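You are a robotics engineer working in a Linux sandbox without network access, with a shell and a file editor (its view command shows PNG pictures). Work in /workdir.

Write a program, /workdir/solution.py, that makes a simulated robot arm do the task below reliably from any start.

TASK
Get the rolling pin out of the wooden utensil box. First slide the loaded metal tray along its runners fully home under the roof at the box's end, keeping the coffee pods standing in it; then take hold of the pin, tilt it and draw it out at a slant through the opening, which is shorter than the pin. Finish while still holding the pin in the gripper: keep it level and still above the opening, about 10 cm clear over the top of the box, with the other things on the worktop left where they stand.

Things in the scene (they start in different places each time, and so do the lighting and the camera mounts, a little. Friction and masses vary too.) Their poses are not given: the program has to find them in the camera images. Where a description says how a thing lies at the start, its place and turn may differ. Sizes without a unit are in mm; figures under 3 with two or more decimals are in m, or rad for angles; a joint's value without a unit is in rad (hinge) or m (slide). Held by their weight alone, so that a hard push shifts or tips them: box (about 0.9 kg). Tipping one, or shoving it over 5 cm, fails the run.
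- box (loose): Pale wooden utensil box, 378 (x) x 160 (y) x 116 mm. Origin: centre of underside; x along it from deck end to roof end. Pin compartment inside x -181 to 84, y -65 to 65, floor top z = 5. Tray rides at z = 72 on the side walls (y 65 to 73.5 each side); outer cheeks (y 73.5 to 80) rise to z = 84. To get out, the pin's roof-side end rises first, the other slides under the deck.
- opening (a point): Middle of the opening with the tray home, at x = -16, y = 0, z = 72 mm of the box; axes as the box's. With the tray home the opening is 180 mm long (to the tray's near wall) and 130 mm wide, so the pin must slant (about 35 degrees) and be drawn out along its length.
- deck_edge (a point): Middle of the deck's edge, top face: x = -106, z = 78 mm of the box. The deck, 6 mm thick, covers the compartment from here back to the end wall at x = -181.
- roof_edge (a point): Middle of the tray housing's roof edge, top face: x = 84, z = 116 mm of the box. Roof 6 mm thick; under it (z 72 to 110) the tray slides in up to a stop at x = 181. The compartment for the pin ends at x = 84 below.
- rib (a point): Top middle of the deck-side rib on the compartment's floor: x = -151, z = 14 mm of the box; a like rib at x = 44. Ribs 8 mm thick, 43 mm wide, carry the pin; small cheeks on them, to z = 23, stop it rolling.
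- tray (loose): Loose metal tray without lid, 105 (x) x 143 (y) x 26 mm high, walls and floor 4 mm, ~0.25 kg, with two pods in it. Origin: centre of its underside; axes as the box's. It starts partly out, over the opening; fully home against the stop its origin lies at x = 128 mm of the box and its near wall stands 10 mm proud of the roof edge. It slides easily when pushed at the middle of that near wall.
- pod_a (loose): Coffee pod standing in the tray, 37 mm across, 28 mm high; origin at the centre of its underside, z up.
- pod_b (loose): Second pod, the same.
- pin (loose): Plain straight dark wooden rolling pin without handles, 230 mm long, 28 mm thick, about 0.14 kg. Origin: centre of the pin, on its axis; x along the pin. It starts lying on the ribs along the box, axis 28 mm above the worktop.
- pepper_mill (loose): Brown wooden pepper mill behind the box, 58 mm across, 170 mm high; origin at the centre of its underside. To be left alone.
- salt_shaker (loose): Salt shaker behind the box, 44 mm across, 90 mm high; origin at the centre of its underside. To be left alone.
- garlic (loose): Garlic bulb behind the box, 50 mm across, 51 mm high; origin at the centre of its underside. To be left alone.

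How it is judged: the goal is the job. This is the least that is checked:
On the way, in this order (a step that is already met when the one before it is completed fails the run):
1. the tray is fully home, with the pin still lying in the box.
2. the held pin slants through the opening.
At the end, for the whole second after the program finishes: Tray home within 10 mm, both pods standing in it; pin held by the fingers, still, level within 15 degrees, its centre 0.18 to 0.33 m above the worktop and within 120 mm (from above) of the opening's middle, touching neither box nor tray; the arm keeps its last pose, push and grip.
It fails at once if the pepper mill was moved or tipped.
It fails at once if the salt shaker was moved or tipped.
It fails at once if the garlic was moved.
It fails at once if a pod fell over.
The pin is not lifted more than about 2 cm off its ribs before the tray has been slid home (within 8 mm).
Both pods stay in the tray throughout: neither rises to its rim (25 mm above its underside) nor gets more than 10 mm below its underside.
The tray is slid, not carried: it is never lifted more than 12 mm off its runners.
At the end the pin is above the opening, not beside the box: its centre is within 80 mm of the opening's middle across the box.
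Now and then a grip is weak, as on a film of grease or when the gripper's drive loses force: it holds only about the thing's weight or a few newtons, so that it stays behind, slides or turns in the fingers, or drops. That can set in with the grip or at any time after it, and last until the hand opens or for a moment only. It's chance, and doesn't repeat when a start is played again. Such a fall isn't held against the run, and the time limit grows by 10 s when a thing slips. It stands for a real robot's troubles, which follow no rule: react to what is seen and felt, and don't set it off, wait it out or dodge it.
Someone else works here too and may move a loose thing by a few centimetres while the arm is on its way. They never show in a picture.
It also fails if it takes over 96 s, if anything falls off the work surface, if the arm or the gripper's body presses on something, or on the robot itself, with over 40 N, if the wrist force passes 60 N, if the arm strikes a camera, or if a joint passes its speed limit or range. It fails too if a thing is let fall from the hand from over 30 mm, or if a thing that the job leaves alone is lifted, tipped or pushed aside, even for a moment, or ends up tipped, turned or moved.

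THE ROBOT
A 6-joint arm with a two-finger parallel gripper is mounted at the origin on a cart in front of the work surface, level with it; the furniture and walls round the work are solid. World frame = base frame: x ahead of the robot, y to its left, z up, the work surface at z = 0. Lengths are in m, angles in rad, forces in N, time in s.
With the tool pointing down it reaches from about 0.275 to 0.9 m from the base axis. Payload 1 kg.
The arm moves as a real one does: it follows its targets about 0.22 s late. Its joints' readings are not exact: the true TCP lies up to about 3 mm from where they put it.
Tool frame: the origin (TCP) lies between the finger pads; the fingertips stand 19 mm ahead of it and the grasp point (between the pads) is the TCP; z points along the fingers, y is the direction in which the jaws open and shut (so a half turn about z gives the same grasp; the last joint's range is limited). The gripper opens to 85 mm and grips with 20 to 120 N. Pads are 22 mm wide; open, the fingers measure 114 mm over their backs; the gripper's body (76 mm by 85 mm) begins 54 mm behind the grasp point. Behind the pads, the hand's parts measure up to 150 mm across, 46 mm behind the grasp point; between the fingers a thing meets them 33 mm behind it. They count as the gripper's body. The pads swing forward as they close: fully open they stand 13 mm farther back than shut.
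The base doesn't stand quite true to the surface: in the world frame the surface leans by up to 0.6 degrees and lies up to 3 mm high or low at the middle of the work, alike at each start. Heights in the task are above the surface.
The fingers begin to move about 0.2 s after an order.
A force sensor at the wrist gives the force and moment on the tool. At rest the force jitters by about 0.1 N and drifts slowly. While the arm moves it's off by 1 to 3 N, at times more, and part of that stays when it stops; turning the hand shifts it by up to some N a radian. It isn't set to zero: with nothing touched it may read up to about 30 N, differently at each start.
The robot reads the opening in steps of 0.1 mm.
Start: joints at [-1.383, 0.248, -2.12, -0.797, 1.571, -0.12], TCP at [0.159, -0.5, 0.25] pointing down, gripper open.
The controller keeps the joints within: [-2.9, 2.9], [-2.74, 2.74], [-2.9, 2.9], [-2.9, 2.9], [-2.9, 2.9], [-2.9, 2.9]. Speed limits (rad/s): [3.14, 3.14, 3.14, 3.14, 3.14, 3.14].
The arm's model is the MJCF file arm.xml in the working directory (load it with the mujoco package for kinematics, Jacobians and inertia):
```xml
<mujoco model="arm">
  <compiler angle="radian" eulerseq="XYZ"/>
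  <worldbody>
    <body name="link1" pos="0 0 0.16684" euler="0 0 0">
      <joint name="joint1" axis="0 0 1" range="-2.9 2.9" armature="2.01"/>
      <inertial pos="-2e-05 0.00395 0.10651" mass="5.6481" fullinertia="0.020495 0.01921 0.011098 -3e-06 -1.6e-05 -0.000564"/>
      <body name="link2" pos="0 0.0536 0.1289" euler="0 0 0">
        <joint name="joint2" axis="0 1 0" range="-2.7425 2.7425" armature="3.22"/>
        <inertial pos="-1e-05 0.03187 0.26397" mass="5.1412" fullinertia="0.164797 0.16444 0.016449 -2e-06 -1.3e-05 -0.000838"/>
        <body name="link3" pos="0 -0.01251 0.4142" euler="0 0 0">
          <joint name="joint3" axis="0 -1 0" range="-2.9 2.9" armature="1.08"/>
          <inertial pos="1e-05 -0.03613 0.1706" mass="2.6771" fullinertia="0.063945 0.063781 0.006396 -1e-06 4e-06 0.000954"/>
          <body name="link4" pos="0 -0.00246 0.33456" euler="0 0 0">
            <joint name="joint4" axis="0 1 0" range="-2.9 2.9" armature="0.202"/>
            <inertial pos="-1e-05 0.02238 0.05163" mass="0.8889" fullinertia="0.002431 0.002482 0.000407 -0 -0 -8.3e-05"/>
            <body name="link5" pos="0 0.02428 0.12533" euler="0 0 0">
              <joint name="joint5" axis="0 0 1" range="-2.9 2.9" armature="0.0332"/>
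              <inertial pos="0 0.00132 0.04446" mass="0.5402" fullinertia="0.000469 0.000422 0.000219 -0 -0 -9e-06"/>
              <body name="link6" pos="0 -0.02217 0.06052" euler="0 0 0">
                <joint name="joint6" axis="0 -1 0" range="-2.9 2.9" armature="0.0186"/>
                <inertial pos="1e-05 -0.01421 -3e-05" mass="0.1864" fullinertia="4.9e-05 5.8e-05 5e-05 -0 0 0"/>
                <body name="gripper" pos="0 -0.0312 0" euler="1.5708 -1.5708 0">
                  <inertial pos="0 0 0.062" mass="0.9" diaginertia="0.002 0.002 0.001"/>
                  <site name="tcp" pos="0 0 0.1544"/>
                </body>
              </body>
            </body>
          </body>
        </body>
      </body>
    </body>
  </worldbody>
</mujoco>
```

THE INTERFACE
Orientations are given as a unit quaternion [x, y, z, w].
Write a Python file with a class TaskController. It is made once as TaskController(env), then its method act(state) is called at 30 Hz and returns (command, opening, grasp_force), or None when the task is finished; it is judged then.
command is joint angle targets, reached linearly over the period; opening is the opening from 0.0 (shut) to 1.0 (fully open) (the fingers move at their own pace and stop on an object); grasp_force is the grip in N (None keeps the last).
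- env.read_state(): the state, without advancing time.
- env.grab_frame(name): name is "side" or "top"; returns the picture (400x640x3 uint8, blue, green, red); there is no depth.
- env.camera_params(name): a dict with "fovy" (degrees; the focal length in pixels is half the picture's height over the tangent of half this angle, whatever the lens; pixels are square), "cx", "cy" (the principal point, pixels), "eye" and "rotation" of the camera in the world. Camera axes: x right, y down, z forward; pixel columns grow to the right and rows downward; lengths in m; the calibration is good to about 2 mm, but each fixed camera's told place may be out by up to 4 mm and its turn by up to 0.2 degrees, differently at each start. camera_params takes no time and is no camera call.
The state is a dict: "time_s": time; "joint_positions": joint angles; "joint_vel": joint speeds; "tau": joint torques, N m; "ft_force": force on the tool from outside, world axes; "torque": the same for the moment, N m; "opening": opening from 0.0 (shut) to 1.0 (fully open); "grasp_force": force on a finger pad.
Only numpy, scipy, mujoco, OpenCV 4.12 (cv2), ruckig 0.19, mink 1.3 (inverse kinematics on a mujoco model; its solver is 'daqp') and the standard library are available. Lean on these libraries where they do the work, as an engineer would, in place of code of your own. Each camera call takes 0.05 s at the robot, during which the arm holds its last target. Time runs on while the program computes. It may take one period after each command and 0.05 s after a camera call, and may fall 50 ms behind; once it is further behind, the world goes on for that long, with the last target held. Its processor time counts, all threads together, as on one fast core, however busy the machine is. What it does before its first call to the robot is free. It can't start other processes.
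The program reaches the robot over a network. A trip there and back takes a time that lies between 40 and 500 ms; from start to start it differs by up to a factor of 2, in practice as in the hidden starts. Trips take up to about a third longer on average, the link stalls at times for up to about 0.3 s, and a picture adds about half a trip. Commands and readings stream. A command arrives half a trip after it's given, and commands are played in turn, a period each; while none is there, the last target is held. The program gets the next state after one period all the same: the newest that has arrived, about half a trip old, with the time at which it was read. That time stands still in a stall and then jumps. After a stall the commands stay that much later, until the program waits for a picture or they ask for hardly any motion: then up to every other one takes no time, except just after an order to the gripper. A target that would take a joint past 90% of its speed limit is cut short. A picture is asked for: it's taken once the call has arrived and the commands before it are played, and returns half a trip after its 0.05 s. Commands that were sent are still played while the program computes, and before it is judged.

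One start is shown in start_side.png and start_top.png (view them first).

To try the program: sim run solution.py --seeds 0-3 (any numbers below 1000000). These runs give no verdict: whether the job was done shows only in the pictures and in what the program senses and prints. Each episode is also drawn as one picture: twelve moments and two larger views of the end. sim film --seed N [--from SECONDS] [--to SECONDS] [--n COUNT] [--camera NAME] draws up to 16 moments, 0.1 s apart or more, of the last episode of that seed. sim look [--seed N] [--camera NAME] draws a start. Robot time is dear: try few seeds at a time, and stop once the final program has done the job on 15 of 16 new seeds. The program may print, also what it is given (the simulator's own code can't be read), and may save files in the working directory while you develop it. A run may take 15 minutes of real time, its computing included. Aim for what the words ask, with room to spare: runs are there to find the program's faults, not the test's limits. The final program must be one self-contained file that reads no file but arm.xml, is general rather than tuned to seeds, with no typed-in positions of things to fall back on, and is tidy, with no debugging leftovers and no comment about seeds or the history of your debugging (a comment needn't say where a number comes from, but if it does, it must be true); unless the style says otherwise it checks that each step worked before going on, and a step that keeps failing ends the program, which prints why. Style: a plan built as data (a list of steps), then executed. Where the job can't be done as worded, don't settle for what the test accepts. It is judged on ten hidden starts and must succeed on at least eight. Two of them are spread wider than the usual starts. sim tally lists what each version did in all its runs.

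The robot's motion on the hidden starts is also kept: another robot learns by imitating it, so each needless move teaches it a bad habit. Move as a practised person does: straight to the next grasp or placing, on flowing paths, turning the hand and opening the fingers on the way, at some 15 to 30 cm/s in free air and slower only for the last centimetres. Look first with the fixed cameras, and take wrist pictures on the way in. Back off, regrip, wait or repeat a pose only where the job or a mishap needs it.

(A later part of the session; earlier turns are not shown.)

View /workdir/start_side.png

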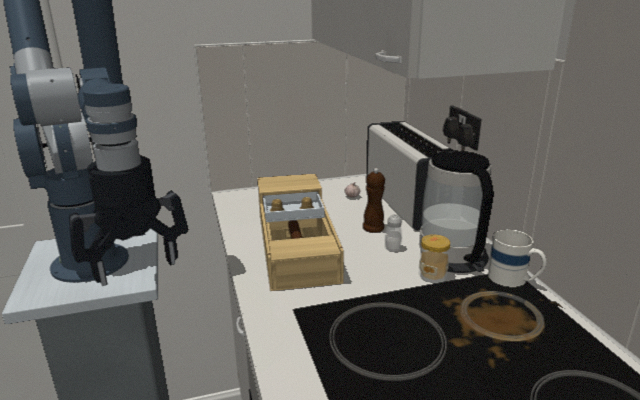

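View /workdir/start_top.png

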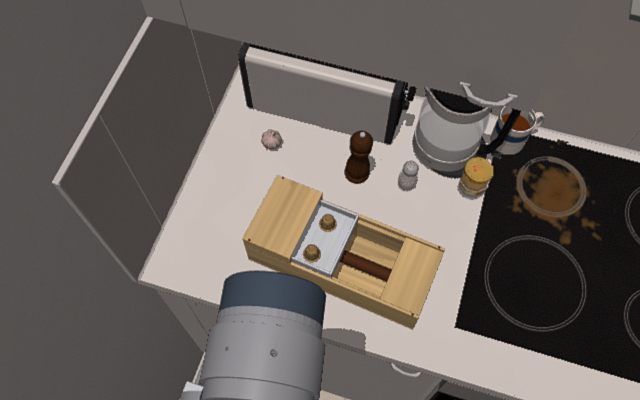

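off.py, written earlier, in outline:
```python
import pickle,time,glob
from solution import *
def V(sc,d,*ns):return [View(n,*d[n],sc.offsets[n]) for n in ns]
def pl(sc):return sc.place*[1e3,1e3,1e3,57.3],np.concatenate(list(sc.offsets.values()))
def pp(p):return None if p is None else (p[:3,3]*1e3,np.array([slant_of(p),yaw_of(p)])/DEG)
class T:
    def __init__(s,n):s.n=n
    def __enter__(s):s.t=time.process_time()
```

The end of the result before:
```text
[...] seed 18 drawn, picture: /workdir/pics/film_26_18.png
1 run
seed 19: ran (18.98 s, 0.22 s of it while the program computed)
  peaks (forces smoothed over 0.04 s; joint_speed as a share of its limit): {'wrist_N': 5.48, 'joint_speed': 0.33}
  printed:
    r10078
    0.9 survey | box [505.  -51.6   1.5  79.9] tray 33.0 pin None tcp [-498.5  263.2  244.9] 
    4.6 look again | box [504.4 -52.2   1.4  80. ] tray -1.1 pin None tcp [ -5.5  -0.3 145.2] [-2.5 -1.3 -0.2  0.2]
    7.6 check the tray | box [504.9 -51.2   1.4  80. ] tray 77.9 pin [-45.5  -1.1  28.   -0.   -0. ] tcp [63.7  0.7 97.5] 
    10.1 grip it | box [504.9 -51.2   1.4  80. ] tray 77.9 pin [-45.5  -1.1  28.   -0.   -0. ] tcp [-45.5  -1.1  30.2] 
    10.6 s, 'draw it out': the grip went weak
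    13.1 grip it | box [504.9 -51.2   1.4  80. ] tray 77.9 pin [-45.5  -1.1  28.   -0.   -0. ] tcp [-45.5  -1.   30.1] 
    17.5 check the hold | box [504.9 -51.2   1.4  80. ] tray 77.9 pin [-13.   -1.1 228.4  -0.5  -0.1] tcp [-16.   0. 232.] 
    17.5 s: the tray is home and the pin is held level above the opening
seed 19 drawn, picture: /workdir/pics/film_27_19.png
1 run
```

```bash
cd /workdir; python3 - <<'E'
from off import *
r=[]
for n in('r54041','r51933'):
    S,log=pickle.load(open(f'data/{n}.pkl','rb'));sc=Scene();sc.survey(V(sc,S[0],'top','side'));v=V(sc,S[1],'side');sc.align_with_hand(v[0],arm.tool(S[1]['st']['joint_positions']));v=V(sc,S[2],'side');sc.track_box(v);sc.find_tray(v);v=v[0]
    c=v.project(apply(sc.box,np.array([0,0,.06]))).astype(int)-[55,55];im=cv2.resize(v.picture.astype('u1')[c[1]:c[1]+110,c[0]:c[0]+110],None,fx=8,fy=8,interpolation=cv2.INTER_CUBIC)
    P=np.vstack([OUTLINE,np.linspace((.076,-.07,.072),(.076,.07,.072),15)])
    for q in v.project(apply(sc.box,P)):cv2.circle(im,tuple(((q-c+.5)*8).astype(int).tolist()),2,(255,0,0),-1)
    for q in sc._silhouette(v,sc.place,2)[1]:cv2.circle(im,tuple(((q-c+.5)*8).astype(int).tolist()),2,(0,0,255),-1)
    r.append(im)
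cv2.imwrite('pics/c.png',np.hstack(r))
E
cat solution.py
```

View /workdir/pics/c.png

```text
"""Slide the tray home, then draw the rolling pin out of the utensil box at a slant.

The job is the list PLAN at the end of this file. Poses are 4x4 matrices in metres and radians,
and are given in the box's frame unless their name says otherwise.
"""
from collections import Counter, namedtuple
from itertools import product

import cv2
import mink
import mujoco
import numpy as np
from scipy.ndimage import convolve1d
from scipy.optimize import differential_evolution, least_squares
from scipy.spatial.transform import Rotation, Slerp

MM, DEG, RATE = 1e-3, np.pi / 180, 30

# ---------------------------------------------------------------- the things

# The box as solid blocks: x from, to, y from, to, z from, to (mm).
BOX_BLOCKS = [
    (-189, 189, -80, 80, -20, 5),                                # floor
    (-189, 189, -80, -65, 0, 72), (-189, 189, 65, 80, 0, 72),    # side walls
    (-189, 189, -80, -73.5, 0, 84), (-189, 189, 73.5, 80, 0, 84),  # cheeks
    (-189, -181, -80, 80, 0, 78), (84, 189, -80, 80, 0, 72),     # ends of the compartment
    (-189, -106, -80, 80, 72, 78),                               # deck
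    *[(x - 4, x + 4, *rest) for x in (-151, 44)                  # ribs and their cheeks
      for rest in ((-21.5, 21.5, 0, 14), (-21.5, -16, 0, 23), (16, 21.5, 0, 23))],
    (84, 189, -80, 80, 72, 116),                                 # tray housing
]
DECK_EDGE, RUNNER_Z, TRAY_RIM_Z, BOX_TOP = -106 * MM, 72 * MM, 98 * MM, 116 * MM
TRAY_HOME = 76 * MM           # x of the tray's near wall against the stop
PIN_HALF, PIN_RADIUS, PIN_REST_Z = 115 * MM, 14 * MM, 28 * MM
SHOW_AT = np.array([-16 * MM, 0, BOX_TOP + 100 * MM + PIN_RADIUS])

# The way out that keeps the pin clear of rib, deck, tray and roof:
# x and z of its deck-side end (mm), its slant (degrees), and the speed up to there (m/s).
WAY_OUT = [
    (-166, 37, 3, 0.05), (-164.5, 37, 10, 0.07), (-160, 34.5, 16, 0.07), (-153, 33.5, 20, 0.07),
    (-143, 31, 24, 0.07), (-125, 31, 30, 0.10), (-100, 35, 35, 0.13), (-75, 54, 35, 0.17),
    (-80, 112, 27, 0.20),
]

# ---------------------------------------------------------------- the hand

STROKE, JAW_GAP = 85 * MM, 46 * MM
GRIP_FORCE, LIGHT_GRIP = 45.0, 20.0
TOOL_DOWN = np.diag([-1.0, 1.0, -1.0, 1.0])    # fingers down, jaws across the x axis
HALF_TURN = np.diag([-1.0, -1.0, 1.0, 1.0])
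PUSH_LEAN, PUSH_Z = 15 * DEG, 98 * MM          # leaning back keeps the knuckles off the roof
PUSH_REACH = 14 * MM                           # from the TCP to the fingertips' leading edge
HOVER_Z = 145 * MM
FREE, NEAR, SLOW = 0.28, 0.15, 0.05            # speeds, m/s
STOP_TORQUE, BUMP_FORCE = 0.4, 12.0


class Mishap(Exception):
    """A step did not work. `resume` names the step to go on from, if not the plan's usual one."""

    def __init__(self, reason, resume=None):
        super().__init__(reason)
        self.resume = resume


# ---------------------------------------------------------------- geometry

def pose(position=(0, 0, 0), slant=0.0, yaw=0.0, roll=0.0):
    """A frame whose x axis is turned by `yaw` and rises by `slant`."""
    matrix = np.eye(4)
    matrix[:3, :3] = Rotation.from_euler("ZYX", [yaw, -slant, roll]).as_matrix()
    matrix[:3, 3] = position
    return matrix


def apply(matrix, points):
    return points @ matrix[:3, :3].T + matrix[:3, 3]


def slant_of(frame):
    return np.arcsin(np.clip(frame[2, 0], -1, 1))


def yaw_of(frame):
    return np.arctan2(frame[1, 0], frame[0, 0])


def unit(vectors):
    return vectors / np.linalg.norm(vectors, axis=-1, keepdims=True)


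def along(segments, spacing):
    """Points spread along line segments given in mm, and the direction at each."""
    points, directions = [], []
    for start, end in np.array(segments, float) * MM:
        count = max(int(np.linalg.norm(end - start) / spacing), 2)
        points.append(np.linspace(start, end, count + 2)[1:-1])
        directions.append(np.tile(unit(end - start), (count, 1)))
    return np.vstack(points), np.vstack(directions)


def blocks(tray_wall=None):
    """Low and high corners of the box's blocks, with the tray if its place is given."""
    rows = list(BOX_BLOCKS)
    if tray_wall is not None:
        rows.append((tray_wall / MM, tray_wall / MM + 105, -71.5, 71.5, 72, 98))
    rows = np.array(rows, np.float32) * MM
    return rows[:, 0::2], rows[:, 1::2]


def ray_depth(origin, rays, solid):
    """How far each ray goes before it meets a block; infinite if it meets none."""
    low, high = ((corner - origin) / rays[:, None] for corner in solid)
    enter, leave = np.minimum(low, high).max(2), np.maximum(low, high).min(2)
    return np.where(enter < leave, enter, np.inf).min(1)


def clearance(points, solid):
    """Signed distance from each point to the blocks and the worktop."""
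    gap = np.maximum(solid[0] - points[..., None, :], points[..., None, :] - solid[1])
    distance = np.linalg.norm(np.maximum(gap, 0), axis=-1) + np.minimum(gap.max(-1), 0)
    return np.minimum(distance.min(-1), points[..., 2])


def unrest(centres, axes, solid):
    """How far each pin is from lying at rest: sunk into something, or unsupported on either half."""
    stations = np.linspace(-1, 1, 31)[:, None] * (PIN_HALF - 0.7 * PIN_RADIUS)
    points = centres[:, None] + stations * axes[:, None]
    sunk = PIN_RADIUS - clearance(points, solid).min(1)
    gap = np.maximum(solid[0] - points[..., None, :], points[..., None, :] - solid[1])
    overlap = PIN_RADIUS ** 2 - (np.maximum(gap[..., :2], 0) ** 2).sum(-1)
    above = points[..., 2:] - solid[1][:, 2]
    fall = np.where((overlap > 0) & (above > 0), above - np.sqrt(abs(overlap)), np.inf).min(-1)
    fall = np.minimum(fall, points[..., 2] - PIN_RADIUS)
    return np.maximum(np.array([sunk, fall[:, :15].min(1), fall[:, 16:].min(1)]) - MM, 0)


def box_outline():
    profile = [(-189, 0), (189, 0), (189, 116), (84, 116), (84, 84), (-189, 84)]
    segments = [((a[0], y, a[1]), (b[0], y, b[1]))
                for y in (-80, 80) for a, b in zip(profile, profile[1:] + profile[:1])]
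    segments += [((x, -80, z), (x, 80, z)) for x, z in profile[:4] + [(-189, 78)]]
    return along(segments, 8 * MM)


def hand_outline():
    """Points on the outside of the hand, in the tool frame, with the jaws at JAW_GAP."""
    pad = JAW_GAP / MM / 2
    finger = [(11, pad, 17), (11, pad + 7, 17), (13, pad + 15, -12), (19, pad + 32, -30),
              (19, 68, -75)]
    body = [(38, 0, -54), (38, 42, -54), (38, 42, -150)]
    corners = np.array([np.multiply(finger + body, (sx, sy, 1))
                        for sx, sy in product((-1, 1), repeat=2)])
    segments = [(c[i], c[i + 1]) for c in corners for i in (1, 2, 3, 5, 6)]
    return np.vstack([corners.reshape(-1, 3) * MM, along(segments, 15 * MM)[0]])


OUTLINE, OUTLINE_DIRECTION = box_outline()
HAND_OUTLINE = hand_outline()
PIN_ENDS = np.array([(-PIN_HALF, 0, 0), (PIN_HALF, 0, 0)])
PIN_RIMS = np.array([(end * (PIN_HALF - back), radius * np.cos(angle), radius * np.sin(angle))
                     for end in (-1, 1) for angle in np.arange(0, 360, 10) * DEG
                     for back, radius in ((4 * MM, PIN_RADIUS), (MM, PIN_RADIUS - 1.5 * MM))])


# ---------------------------------------------------------------- seeing

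GLOW = 0.45    # pixels by which a thing's outline shows too small in the pictures


def sample(image, pixels):
    return cv2.remap(image, pixels.astype(np.float32), None, cv2.INTER_LINEAR,
                     borderMode=cv2.BORDER_REPLICATE)


class View:
    """One picture with its camera, and colour measures that shadows do not change."""

    def __init__(self, name, picture, camera, offset):
        self.name = name
        self.offset = offset      # where things show, less where the told calibration puts them
        self.picture = picture.astype(np.float32)
        self.focal = picture.shape[0] / 2 / np.tan(camera["fovy"] * DEG / 2)
        self.centre = np.array([camera["cx"], camera["cy"]])
        self.eye = np.array(camera["eye"])
        self.axes = Rotation.from_quat(camera["rotation"]).as_matrix()
        colours = self.picture[::8, ::8].reshape(-1, 3) + 1
        white = np.median(colours / colours.mean(1, keepdims=True), axis=0)
        balanced = cv2.GaussianBlur(self.picture, (0, 0), 0.7) / white
        # Glare lays a veil over the picture; it shows in how bright the darkest things nearby are.
        darkest = cv2.blur(cv2.erode(balanced[::4, ::4, 1], np.ones((37, 37))), (19, 19))
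        veil = cv2.resize(np.clip(darkest - 22, 0, 70), picture.shape[1::-1])
        blue, green, red = cv2.split(np.log(np.maximum(balanced - veil[..., None], 0) + 6))
        self.wood = np.clip((green - blue - 0.05) / 0.2, 0, 1) * np.clip(3 * (green - 3.1), 0, 1)
        self.pin = np.clip((red - green - np.maximum(green - blue, 0) / 2 - 0.1) / 0.06, -1, 1)
        self.dark = -2.5 * green

    def project(self, world_points):
        local = (world_points - self.eye) @ self.axes
        return local[..., :2] / local[..., 2:] * self.focal + self.centre + self.offset

    def rays(self, pixels):
        flat = (pixels - self.centre - self.offset) / self.focal
        return unit(np.insert(flat, 2, 1, axis=-1) @ self.axes.T)

    def eye_in(self, frame):
        return (self.eye - frame[:3, 3]) @ frame[:3, :3]

    def edges(self, measure, pixels, normals, reach):
        """How far along each normal `measure` falls off (pixels), and whether it does so clearly."""
        steps = np.arange(-reach - 2, reach + 2.1, 0.5)
        line = pixels[:, None] + steps[:, None] * normals[:, None]
        windows = np.lib.stride_tricks.sliding_window_view(sample(measure, line), 9, axis=1)
        fall = windows[..., :4].mean(2) - windows[..., 5:].mean(2)
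        best = fall.argmax(1)
        colours = sample(self.picture, line)[np.arange(len(best))[:, None], best[:, None] + np.arange(9)]
        inside = colours - colours[:, -1:]
        share = (inside * inside[:, :1]).sum(2) / ((inside[:, :1] ** 2).sum(2) + 1)
        return steps[best] + (np.clip(share, 0, 1).sum(1) - 0.5) / 2, fall.max(1) > 0.35


class Scene:
    """What the pictures have told about the box, the tray and the pin."""

    def __init__(self):
        self.offsets = {"top": np.zeros(2), "side": np.zeros(2)}
        self.place = None        # the box in the world: x, y, z, yaw
        self.tray_wall = None    # x of the tray's near wall
        self.pin = None
        self.first_views = None
        self.first_place = None
        self.clutter = {}        # pixels of other things that have the pin's colour

    @property
    def box(self):
        return pose(self.place[:3], yaw=self.place[3])

    def survey(self, views):
        """Find the box anywhere in the pictures, either way round."""
        top = views[0]
        ray = top.rays(np.array(cv2.minMaxLoc(cv2.blur(top.wood, (121, 121)))[3], float))
        middle = top.eye + ray * (BOX_TOP / 2 - top.eye[2]) / ray[2]
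        rough = self._search(views, np.array([*middle[:2], 0, np.pi / 2]), 6, 9)
        fits = [self._fit(views, rough + [0, 0, 0, turn], calibrate=True) for turn in (0, np.pi)]
        self.place, offsets, match = max(fits, key=lambda fit: fit[2])
        if match < 0.4:
            raise Mishap("the box was not found in the pictures")
        self._set_offsets(views, offsets)
        self.first_views, self.first_place = views, self.place
        self.note_clutter(views)

    def align_with_hand(self, side, world_tool):
        """Tie the side camera to the arm by the hand's body, which shows as a dark cylinder."""
        axis = world_tool[:3, 3] - np.outer(np.linspace(0.105, 0.14, 12), world_tool[:3, 2])
        across = unit(np.cross(axis[0] - side.eye, world_tool[:3, 2]))
        across *= np.sign(across @ side.axes[:, 0])
        normal = np.tile(unit(side.project(axis[0] + across * MM) - side.project(axis[0])), (12, 1))
        right, seen_right = side.edges(side.dark, side.project(axis + 0.0375 * across), normal, 6)
        left, seen_left = side.edges(side.dark, side.project(axis - 0.0375 * across), -normal, 6)
        good = seen_right & seen_left & (abs(right + left) < 2)
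        if good.sum() >= 5:
            column = side.offset[0] + np.median((right - left)[good]) / 2
            self.place, offsets, _ = self._fit(self.first_views, self.first_place, True, column)
            self._set_offsets([*self.first_views, side], offsets)

    def track_box(self, views):
        """Fit the box again, searching round about if it is no longer there; return how far it went."""
        place, _, match = self._fit(views, self.place)
        if match < 0.6:
            found = self._fit(views, self._search(views, self.place, 5, 3))
            place, _, match = max((place, None, match), found, key=lambda fit: fit[2])
        if match < 0.3:
            raise Mishap("the box was lost from sight")
        shift = np.linalg.norm(place[:2] - self.place[:2]) + 0.1 * abs(place[3] - self.place[3])
        self.place = place
        return shift

    def _set_offsets(self, views, offsets):
        self.offsets = dict(zip(("top", "side"), offsets))
        for view in views:
            view.offset = self.offsets[view.name]

    @staticmethod
    def _search(views, place, cells, turns):
        """Grid search, coarse then fine, for the place that puts the box's outline on wood."""
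        for cell, count, turn, turn_count in ((16 * MM, cells, 10 * DEG, turns), (5 * MM, 3, 2 * DEG, 4)):
            points = OUTLINE[::7] - np.sign(OUTLINE[::7] - [0, 0, 0.04]) * cell * 0.75
            span = np.arange(-count, count + 1) * cell
            grid = np.array(list(product(span, span, [0]))) + place[:3]
            yaws = place[3] + np.arange(-turn_count, turn_count + 1) * turn
            world = np.vstack([grid[:, None] + apply(pose(yaw=yaw), points) for yaw in yaws])
            score = sum(sample(cv2.GaussianBlur(view.wood, (0, 0), cell * 200), view.project(world)).mean(1)
                        for view in views)
            best_yaw, best_cell = divmod(score.argmax(), len(grid))
            place = np.append(grid[best_cell], yaws[best_yaw])
        return place

    @staticmethod
    def _silhouette(view, place, reach):
        """Outline points on the box's silhouette, the edges seen near them, and how many were tried."""
        box = pose(place[:3], yaw=place[3])
        pixels = view.project(apply(box, OUTLINE))
        tangents = view.project(apply(box, OUTLINE + OUTLINE_DIRECTION * MM)) - pixels
        normals = unit(tangents[:, ::-1] * [1, -1])
        ahead, behind = (np.isfinite(ray_depth(view.eye_in(box), view.rays(pixels + side * normals)
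                                               @ box[:3, :3], SILHOUETTE)) for side in (0.3, -0.3))
        normals[ahead] *= -1
        rim = ahead != behind
        shift, seen = view.edges(view.wood, pixels[rim], normals[rim], reach)
        found = pixels[rim] + (shift[:, None] + GLOW) * normals[rim]
        return OUTLINE[rim][seen], found[seen], normals[rim][seen], rim.sum()
< truncated lines 312-653 >
...       self.corrected = False    # whether the pin has been levelled once already in this grip
        self.trail = []           # the joint targets of the last move
        self.job = self.execute(PLAN)

    def act(self, state):
        self.state = state
        if next(self.job, "finished") == "finished":
            return None
        return self.arm.target, self.gap / STROKE, self.force

    def execute(self, plan):
        names = [step.name for step in plan]
        failures, index = Counter(), 0
        while True:
            step = plan[index]
            try:
                yield from step.action(self) or ()
            except Mishap as mishap:
                failures[step.name] += 1
                if failures[step.name] >= step.tries:
                    print(f"Giving up: '{step.name}' keeps failing: {mishap}")
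                    return
                print(f"{self.state['time_s']:.1f} s, '{step.name}': {mishap}")
                index = names.index(mishap.resume or step.on_mishap)
                continue
            if step.then == "end":
                print(f"{self.state['time_s']:.1f} s: the tray is home and the pin is held level above the opening")
                return
            index = names.index(step.then) if step.then else index + 1

    # -- senses

    def look(self, *names):
        views = [View(name, self.env.grab_frame(name), self.env.camera_params(name), self.scene.offsets[name])
                 for name in names]
        self.state = self.env.read_state()
        return views

    def tool(self, joints=None):
        """The tool's pose in the box's frame: as ordered, or at the given joint angles."""
        return np.linalg.inv(self.scene.box) @ self.arm.tool(self.arm.target if joints is None else joints)

    def limbs(self):
        return self.arm.limbs(self.state["joint_positions"])

    def lag(self):
        """How far the hand still is from where it was ordered."""
        return np.linalg.norm(self.tool(self.state["joint_positions"])[:3, 3] - self.tool()[:3, 3])

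    def carried_pin(self, joints):
        return self.tool(joints) @ np.linalg.inv(self.tool_in_pin)

    def width(self):
        return self.state["opening"] * STROKE

    def holding(self):
        return abs(self.width() - 2 * PIN_RADIUS) < 6 * MM

    def firm(self, share=0.7):
        return self.holding() and self.state["grasp_force"] > share * GRIP_FORCE

    # -- motions

    def wait_for(self, condition, seconds):
        for _ in range(int(seconds * RATE)):
            if condition():
                return True
            yield
        return condition()

    def move(self, waypoints, alarm=lambda: False):
        """Follow waypoints; brake and return False at `alarm`, back off and raise at a bump."""
        box, rest_force = self.scene.box, np.array(self.state["ft_force"])
        path = flowing_path(self.arm.tool(self.arm.target), [(box @ goal, speed) for goal, speed in waypoints])
        self.trail = [self.arm.target]
        for index, world_tool in enumerate(path):
            if np.linalg.norm(self.state["ft_force"] - rest_force) > BUMP_FORCE:
                yield from self.back_off()
                raise Mishap("the hand bumped into something")
            if alarm():
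                for ahead in (0, 1, 1, 2, 2):
                    self.arm.aim(path[min(index + ahead, len(path) - 1)])
                    yield
                return False
            self.arm.aim(world_tool)
            self.trail.append(self.arm.target)
            yield
        return True

    def back_off(self):
        """Return at once along the path to a little before where the arm was last read."""
        read_at = np.linalg.norm(np.array(self.trail) - self.state["joint_positions"], axis=1).argmin()
        while len(self.trail) > max(read_at - 4, 1):
            self.trail = self.trail[:-2] or self.trail[:1]
            self.arm.target = self.trail[-1]
            yield
        yield from self.wait_for(lambda: False, 0.5)

    def carry(self, pin_waypoints, alarm):
        return self.move([(pin @ self.tool_in_pin, speed) for pin, speed in pin_waypoints], alarm)

    def lower(self, waypoints):
        """Set the pin down. A light grip and stopping a little high keep it from being pressed on the ribs."""
        self.force = LIGHT_GRIP
        lowest = waypoints[-1][0][2, 3] + 8 * MM
        for goal, _ in waypoints:
            goal[2, 3] = max(goal[2, 3], lowest)
        yield from self.move(waypoints, alarm=lambda: not self.holding())
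        yield from self.wait_for(lambda: self.lag() < 3 * MM, 1.0)

    def release(self):
        self.gap = JAW_GAP
        yield from self.wait_for(lambda: self.width() > JAW_GAP - 6 * MM, 1.5)

    def nearest_turn(self, goal):
        """`goal` or its half turn about the fingers, whichever is nearer to how the hand stands."""
        return goal if goal[:3, 1] @ self.tool()[:3, 1] >= 0 else goal @ HALF_TURN

    def pushing(self, tips_x, z):
        return self.nearest_turn(pose((tips_x - PUSH_REACH, 0, z), PUSH_LEAN) @ TOOL_DOWN)

    # -- steps

    def survey(self):
        views = self.look("top", "side")
        self.scene.survey(views)
        self.scene.find_tray(views)

    def reach_tray(self):
        self.gap = JAW_GAP
        hover = self.pushing(self.scene.tray_wall - 25 * MM, HOVER_Z)
        back = self.tool()[:3, 3] - hover[:3, 3]
        waypoints = [(hover, 0.2)]
        if np.linalg.norm(back[:2]) > 0.2:
            lead_in = np.append(unit(back[:2]) * 0.1, 0.05)
            waypoints.insert(0, (pose(lead_in) @ hover, FREE))
        yield from self.move(waypoints)
        yield from self.wait_for(lambda: self.lag() < 10 * MM, 1.0)

    def look_again(self):
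        """Someone may have moved the box or the tray in the meantime."""
        views = self.look("side")
        self.scene.align_with_hand(views[0], self.arm.tool(self.state["joint_positions"]))
        if self.scene.track_box(views) > 6 * MM:
            print("the box has been moved")
            views = self.look("top") + views
            self.scene.track_box(views)
        self.scene.find_tray(views[-1:])
        self.scene.note_clutter(views[-1:])

    def push_tray(self):
        """Slide the tray with both fingertips until the stop is felt."""
        wall, across = self.scene.tray_wall, self.scene.box[:3, 1]
        free_torque = self.state["torque"] @ across

        def at_stop():
            tips_x = self.tool(self.state["joint_positions"])[0, 3] + PUSH_REACH
            return tips_x > TRAY_HOME - 15 * MM and self.state["torque"] @ across - free_torque > STOP_TORQUE

        start = self.pushing(wall - 18 * MM, PUSH_Z)
        waypoints = [(start, NEAR), (self.pushing(min(wall + 3 * MM, TRAY_HOME - 10 * MM), PUSH_Z), 0.08),
                     (self.pushing(TRAY_HOME - 6 * MM, PUSH_Z), 0.12),
                     (self.pushing(TRAY_HOME + 3 * MM, PUSH_Z), 0.035)]
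        if np.linalg.norm((start - self.tool())[:2, 3]) > 15 * MM:
            waypoints.insert(0, (self.pushing(wall - 22 * MM, HOVER_Z - 10 * MM), NEAR))
        yield from self.move(waypoints, alarm=at_stop)
        yield from self.wait_for(lambda: at_stop() or self.lag() < MM, 1.5)
        if not at_stop():
            yield from self.move([(self.pushing(TRAY_HOME + 8 * MM, PUSH_Z), 0.035)], alarm=at_stop)
            yield from self.wait_for(lambda: at_stop() or self.lag() < MM, 1.5)

    def check_tray(self):
        views = self.look("side")
        self.scene.track_box(views)
        self.scene.find_tray(views)
        if self.scene.tray_wall < TRAY_HOME - 5 * MM:
            raise Mishap(f"the tray is {(TRAY_HOME - self.scene.tray_wall) / MM:.0f} mm short of home")
        self.scene.pin = self.scene.pin_on_ribs(views)
        if self.scene.pin is None:
            raise Mishap("the pin is not seen on its ribs")

    def reach_pin(self):
        grasp = choose_grasp(self.scene.pin, blocks(self.scene.tray_wall))
        if grasp is None:
            raise Mishap("the pin lies where the fingers cannot get round it")
        grasp, tool = self.nearest_turn(grasp), self.tool()
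        above = grasp @ pose((0, 0, -65 * MM))
        waypoints = [(above, 0.2), (grasp @ pose((0, 0, -30 * MM)), NEAR), (grasp, 0.07)]
        if tool[2, 3] > HOVER_Z:
            over = above.copy()
            over[2, 3] = max(above[2, 3] + 20 * MM, HOVER_Z + 30 * MM)
            waypoints.insert(0, (over, FREE))
        self.gap = JAW_GAP
        yield from self.move(waypoints)
        yield from self.wait_for(lambda: self.lag() < 12 * MM, 1.0)
        self.tool_in_pin = np.linalg.inv(self.scene.pin) @ grasp

    def grip(self):
        self.gap, self.force = 0.0, GRIP_FORCE
        yield from self.wait_for(lambda: self.firm() or self.width() < PIN_RADIUS, 2.0)
        if not self.holding():
            raise Mishap("the fingers closed on nothing", resume="stand back")
        if not self.firm():
            raise Mishap("the grip is weak")

    def draw_out(self):
        def slipping():
            low_end = apply(self.carried_pin(self.state["joint_positions"]), PIN_ENDS)[:, 2].min()
            return not self.holding() or (not self.firm(share=0.33) and low_end < RUNNER_Z)

        self.corrected = False
        finished = yield from self.carry(way_out(self.scene.pin), alarm=slipping)
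        if not self.holding():
            raise Mishap("the pin slipped out of the fingers", resume="stand back")
        if not finished:
            raise Mishap("the grip went weak")

    def check_hold(self):
        """See how the pin sits in the fingers; it may have slid or turned unfelt."""
        yield from self.wait_for(lambda: self.lag() < 5 * MM, 1.0)
        views, joints = self.look("side", "top"), self.state["joint_positions"]
        if not self.holding():
            raise Mishap("the pin slipped out of the fingers", resume="stand back")
        expected, tool = self.carried_pin(joints), self.tool(joints)
        pin = self.scene.pin_in_hand(views, self.limbs(), tool)
        if pin is None:
            raise Mishap("the pin is felt but not seen in the fingers", resume="check the hold")
        self.scene.pin, self.tool_in_pin = pin, np.linalg.inv(pin) @ tool
        shift = abs(apply(np.linalg.inv(expected), pin[:3, 3]))
        slipped = abs(slant_of(pin) - slant_of(expected)) > 6 * DEG or shift[0] > 20 * MM or shift[2] > 8 * MM
        if not self.firm():
            raise Mishap("the grip has gone weak")
        if not slipped and abs(slant_of(pin)) < 6 * DEG:
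            return
        if self.corrected or self.tool_in_pin[2, 2] > -np.cos(40 * DEG):
            raise Mishap("the pin does not stay put in the fingers")
        raise Mishap("the pin has shifted in the fingers", resume="level it")

    def level(self):
        self.corrected = True
        yield from self.carry([(pose(SHOW_AT), NEAR)], alarm=lambda: not self.holding())

    def put_back(self):
        """Lower the pin the way it came. If it had barely risen, it lies as before."""
        risen = self.tool()[2, 3] - self.tool(self.trail[0])[2, 3]
        yield from self.lower([(self.tool(joints), 0.08) for joints in self.trail[::4][::-1]])
        if risen > 20 * MM or not self.holding():
            raise Mishap("the pin may not lie as it did")

    def lay_in_box(self):
        """Take the way out backwards, with the pin as it was seen to sit in the fingers."""
        pins = [(pose((x * MM, 0, z * MM), degrees * DEG) @ pose((PIN_HALF, 0, 0)), speed)
                for x, z, degrees, speed in WAY_OUT[::-1] + [(-166, 28, 0, SLOW)]]
        solid, waypoints = blocks(self.scene.tray_wall), []
        for pin, speed in pins:
            goal = pin @ self.tool_in_pin
            lean = np.arctan2(goal[0, 2], -goal[2, 2])
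            swivel = np.clip(lean, 0, 50 * DEG) - lean    # the box turns a pin that hangs too steeply
            goal[:3, :3] = pose(slant=swivel)[:3, :3] @ goal[:3, :3]
            if clearance(apply(goal, HAND_OUTLINE), solid).min() < 2 * MM:
                break
            waypoints.append((goal, speed))
        if waypoints:
            yield from self.lower(waypoints)

    def let_go(self):
        """Open the fingers and set them round the pin afresh."""
        yield from self.release()
        yield from self.move([(self.scene.pin @ self.tool_in_pin, SLOW)])
        yield from self.wait_for(lambda: self.lag() < 6 * MM, 1.0)

    def stand_back(self):
        """Open the hand and swing it round the base, out of the cameras' way."""
        yield from self.release()
        waypoints = []
        if self.tool()[2, 3] < 0.18:
            out = self.tool() @ pose((0, 0, -40 * MM))
            waypoints = [(out, NEAR), (pose((0, 0, max(0.18 - out[2, 3], 0))) @ out, 0.2)]
        box = self.scene.box
        bearing = np.arctan2(box[1, 3], box[0, 3]) - 45 * DEG
        aside = apply(np.linalg.inv(box), np.array([0.45 * np.cos(bearing), 0.45 * np.sin(bearing), 0.3]))
        yield from self.move(waypoints + [(self.nearest_turn(pose(aside) @ TOOL_DOWN), FREE)])
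        yield from self.wait_for(lambda: self.lag() < 10 * MM, 1.0)

    def find_again(self):
        views = self.look("top", "side")
        self.scene.track_box(views)
        self.scene.find_tray(views)
        if self.scene.tray_wall < TRAY_HOME - 5 * MM:
            raise Mishap("the tray is not home", resume="reach for the tray")
        self.scene.pin = self.scene.pin_anywhere(views, self.limbs())
        if self.scene.pin is None:
            raise Mishap("the pin is nowhere to be seen")


Step = namedtuple("Step", "name action on_mishap tries then", defaults=(3, None))

PLAN = [
    Step("survey", TaskController.survey, on_mishap="survey"),
    Step("reach for the tray", TaskController.reach_tray, on_mishap="stand back"),
    Step("look again", TaskController.look_again, on_mishap="stand back"),
    Step("push the tray home", TaskController.push_tray, on_mishap="stand back"),
    Step("check the tray", TaskController.check_tray, on_mishap="stand back"),
    Step("reach for the pin", TaskController.reach_pin, on_mishap="stand back"),
    Step("grip it", TaskController.grip, on_mishap="let go", tries=4),
    Step("draw it out", TaskController.draw_out, on_mishap="put it back", tries=4),
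    Step("check the hold", TaskController.check_hold, on_mishap="lay it in the box", tries=5, then="end"),
    # Only after a mishap:
    Step("level it", TaskController.level, on_mishap="check the hold", then="check the hold"),
    Step("put it back", TaskController.put_back, on_mishap="stand back", tries=4),
    Step("let go", TaskController.let_go, on_mishap="stand back", then="grip it"),
    Step("lay it in the box", TaskController.lay_in_box, on_mishap="stand back"),
    Step("stand back", TaskController.stand_back, on_mishap="stand back"),
    Step("find things again", TaskController.find_again, on_mishap="find things again", tries=4,
         then="reach for the pin"),
]
```

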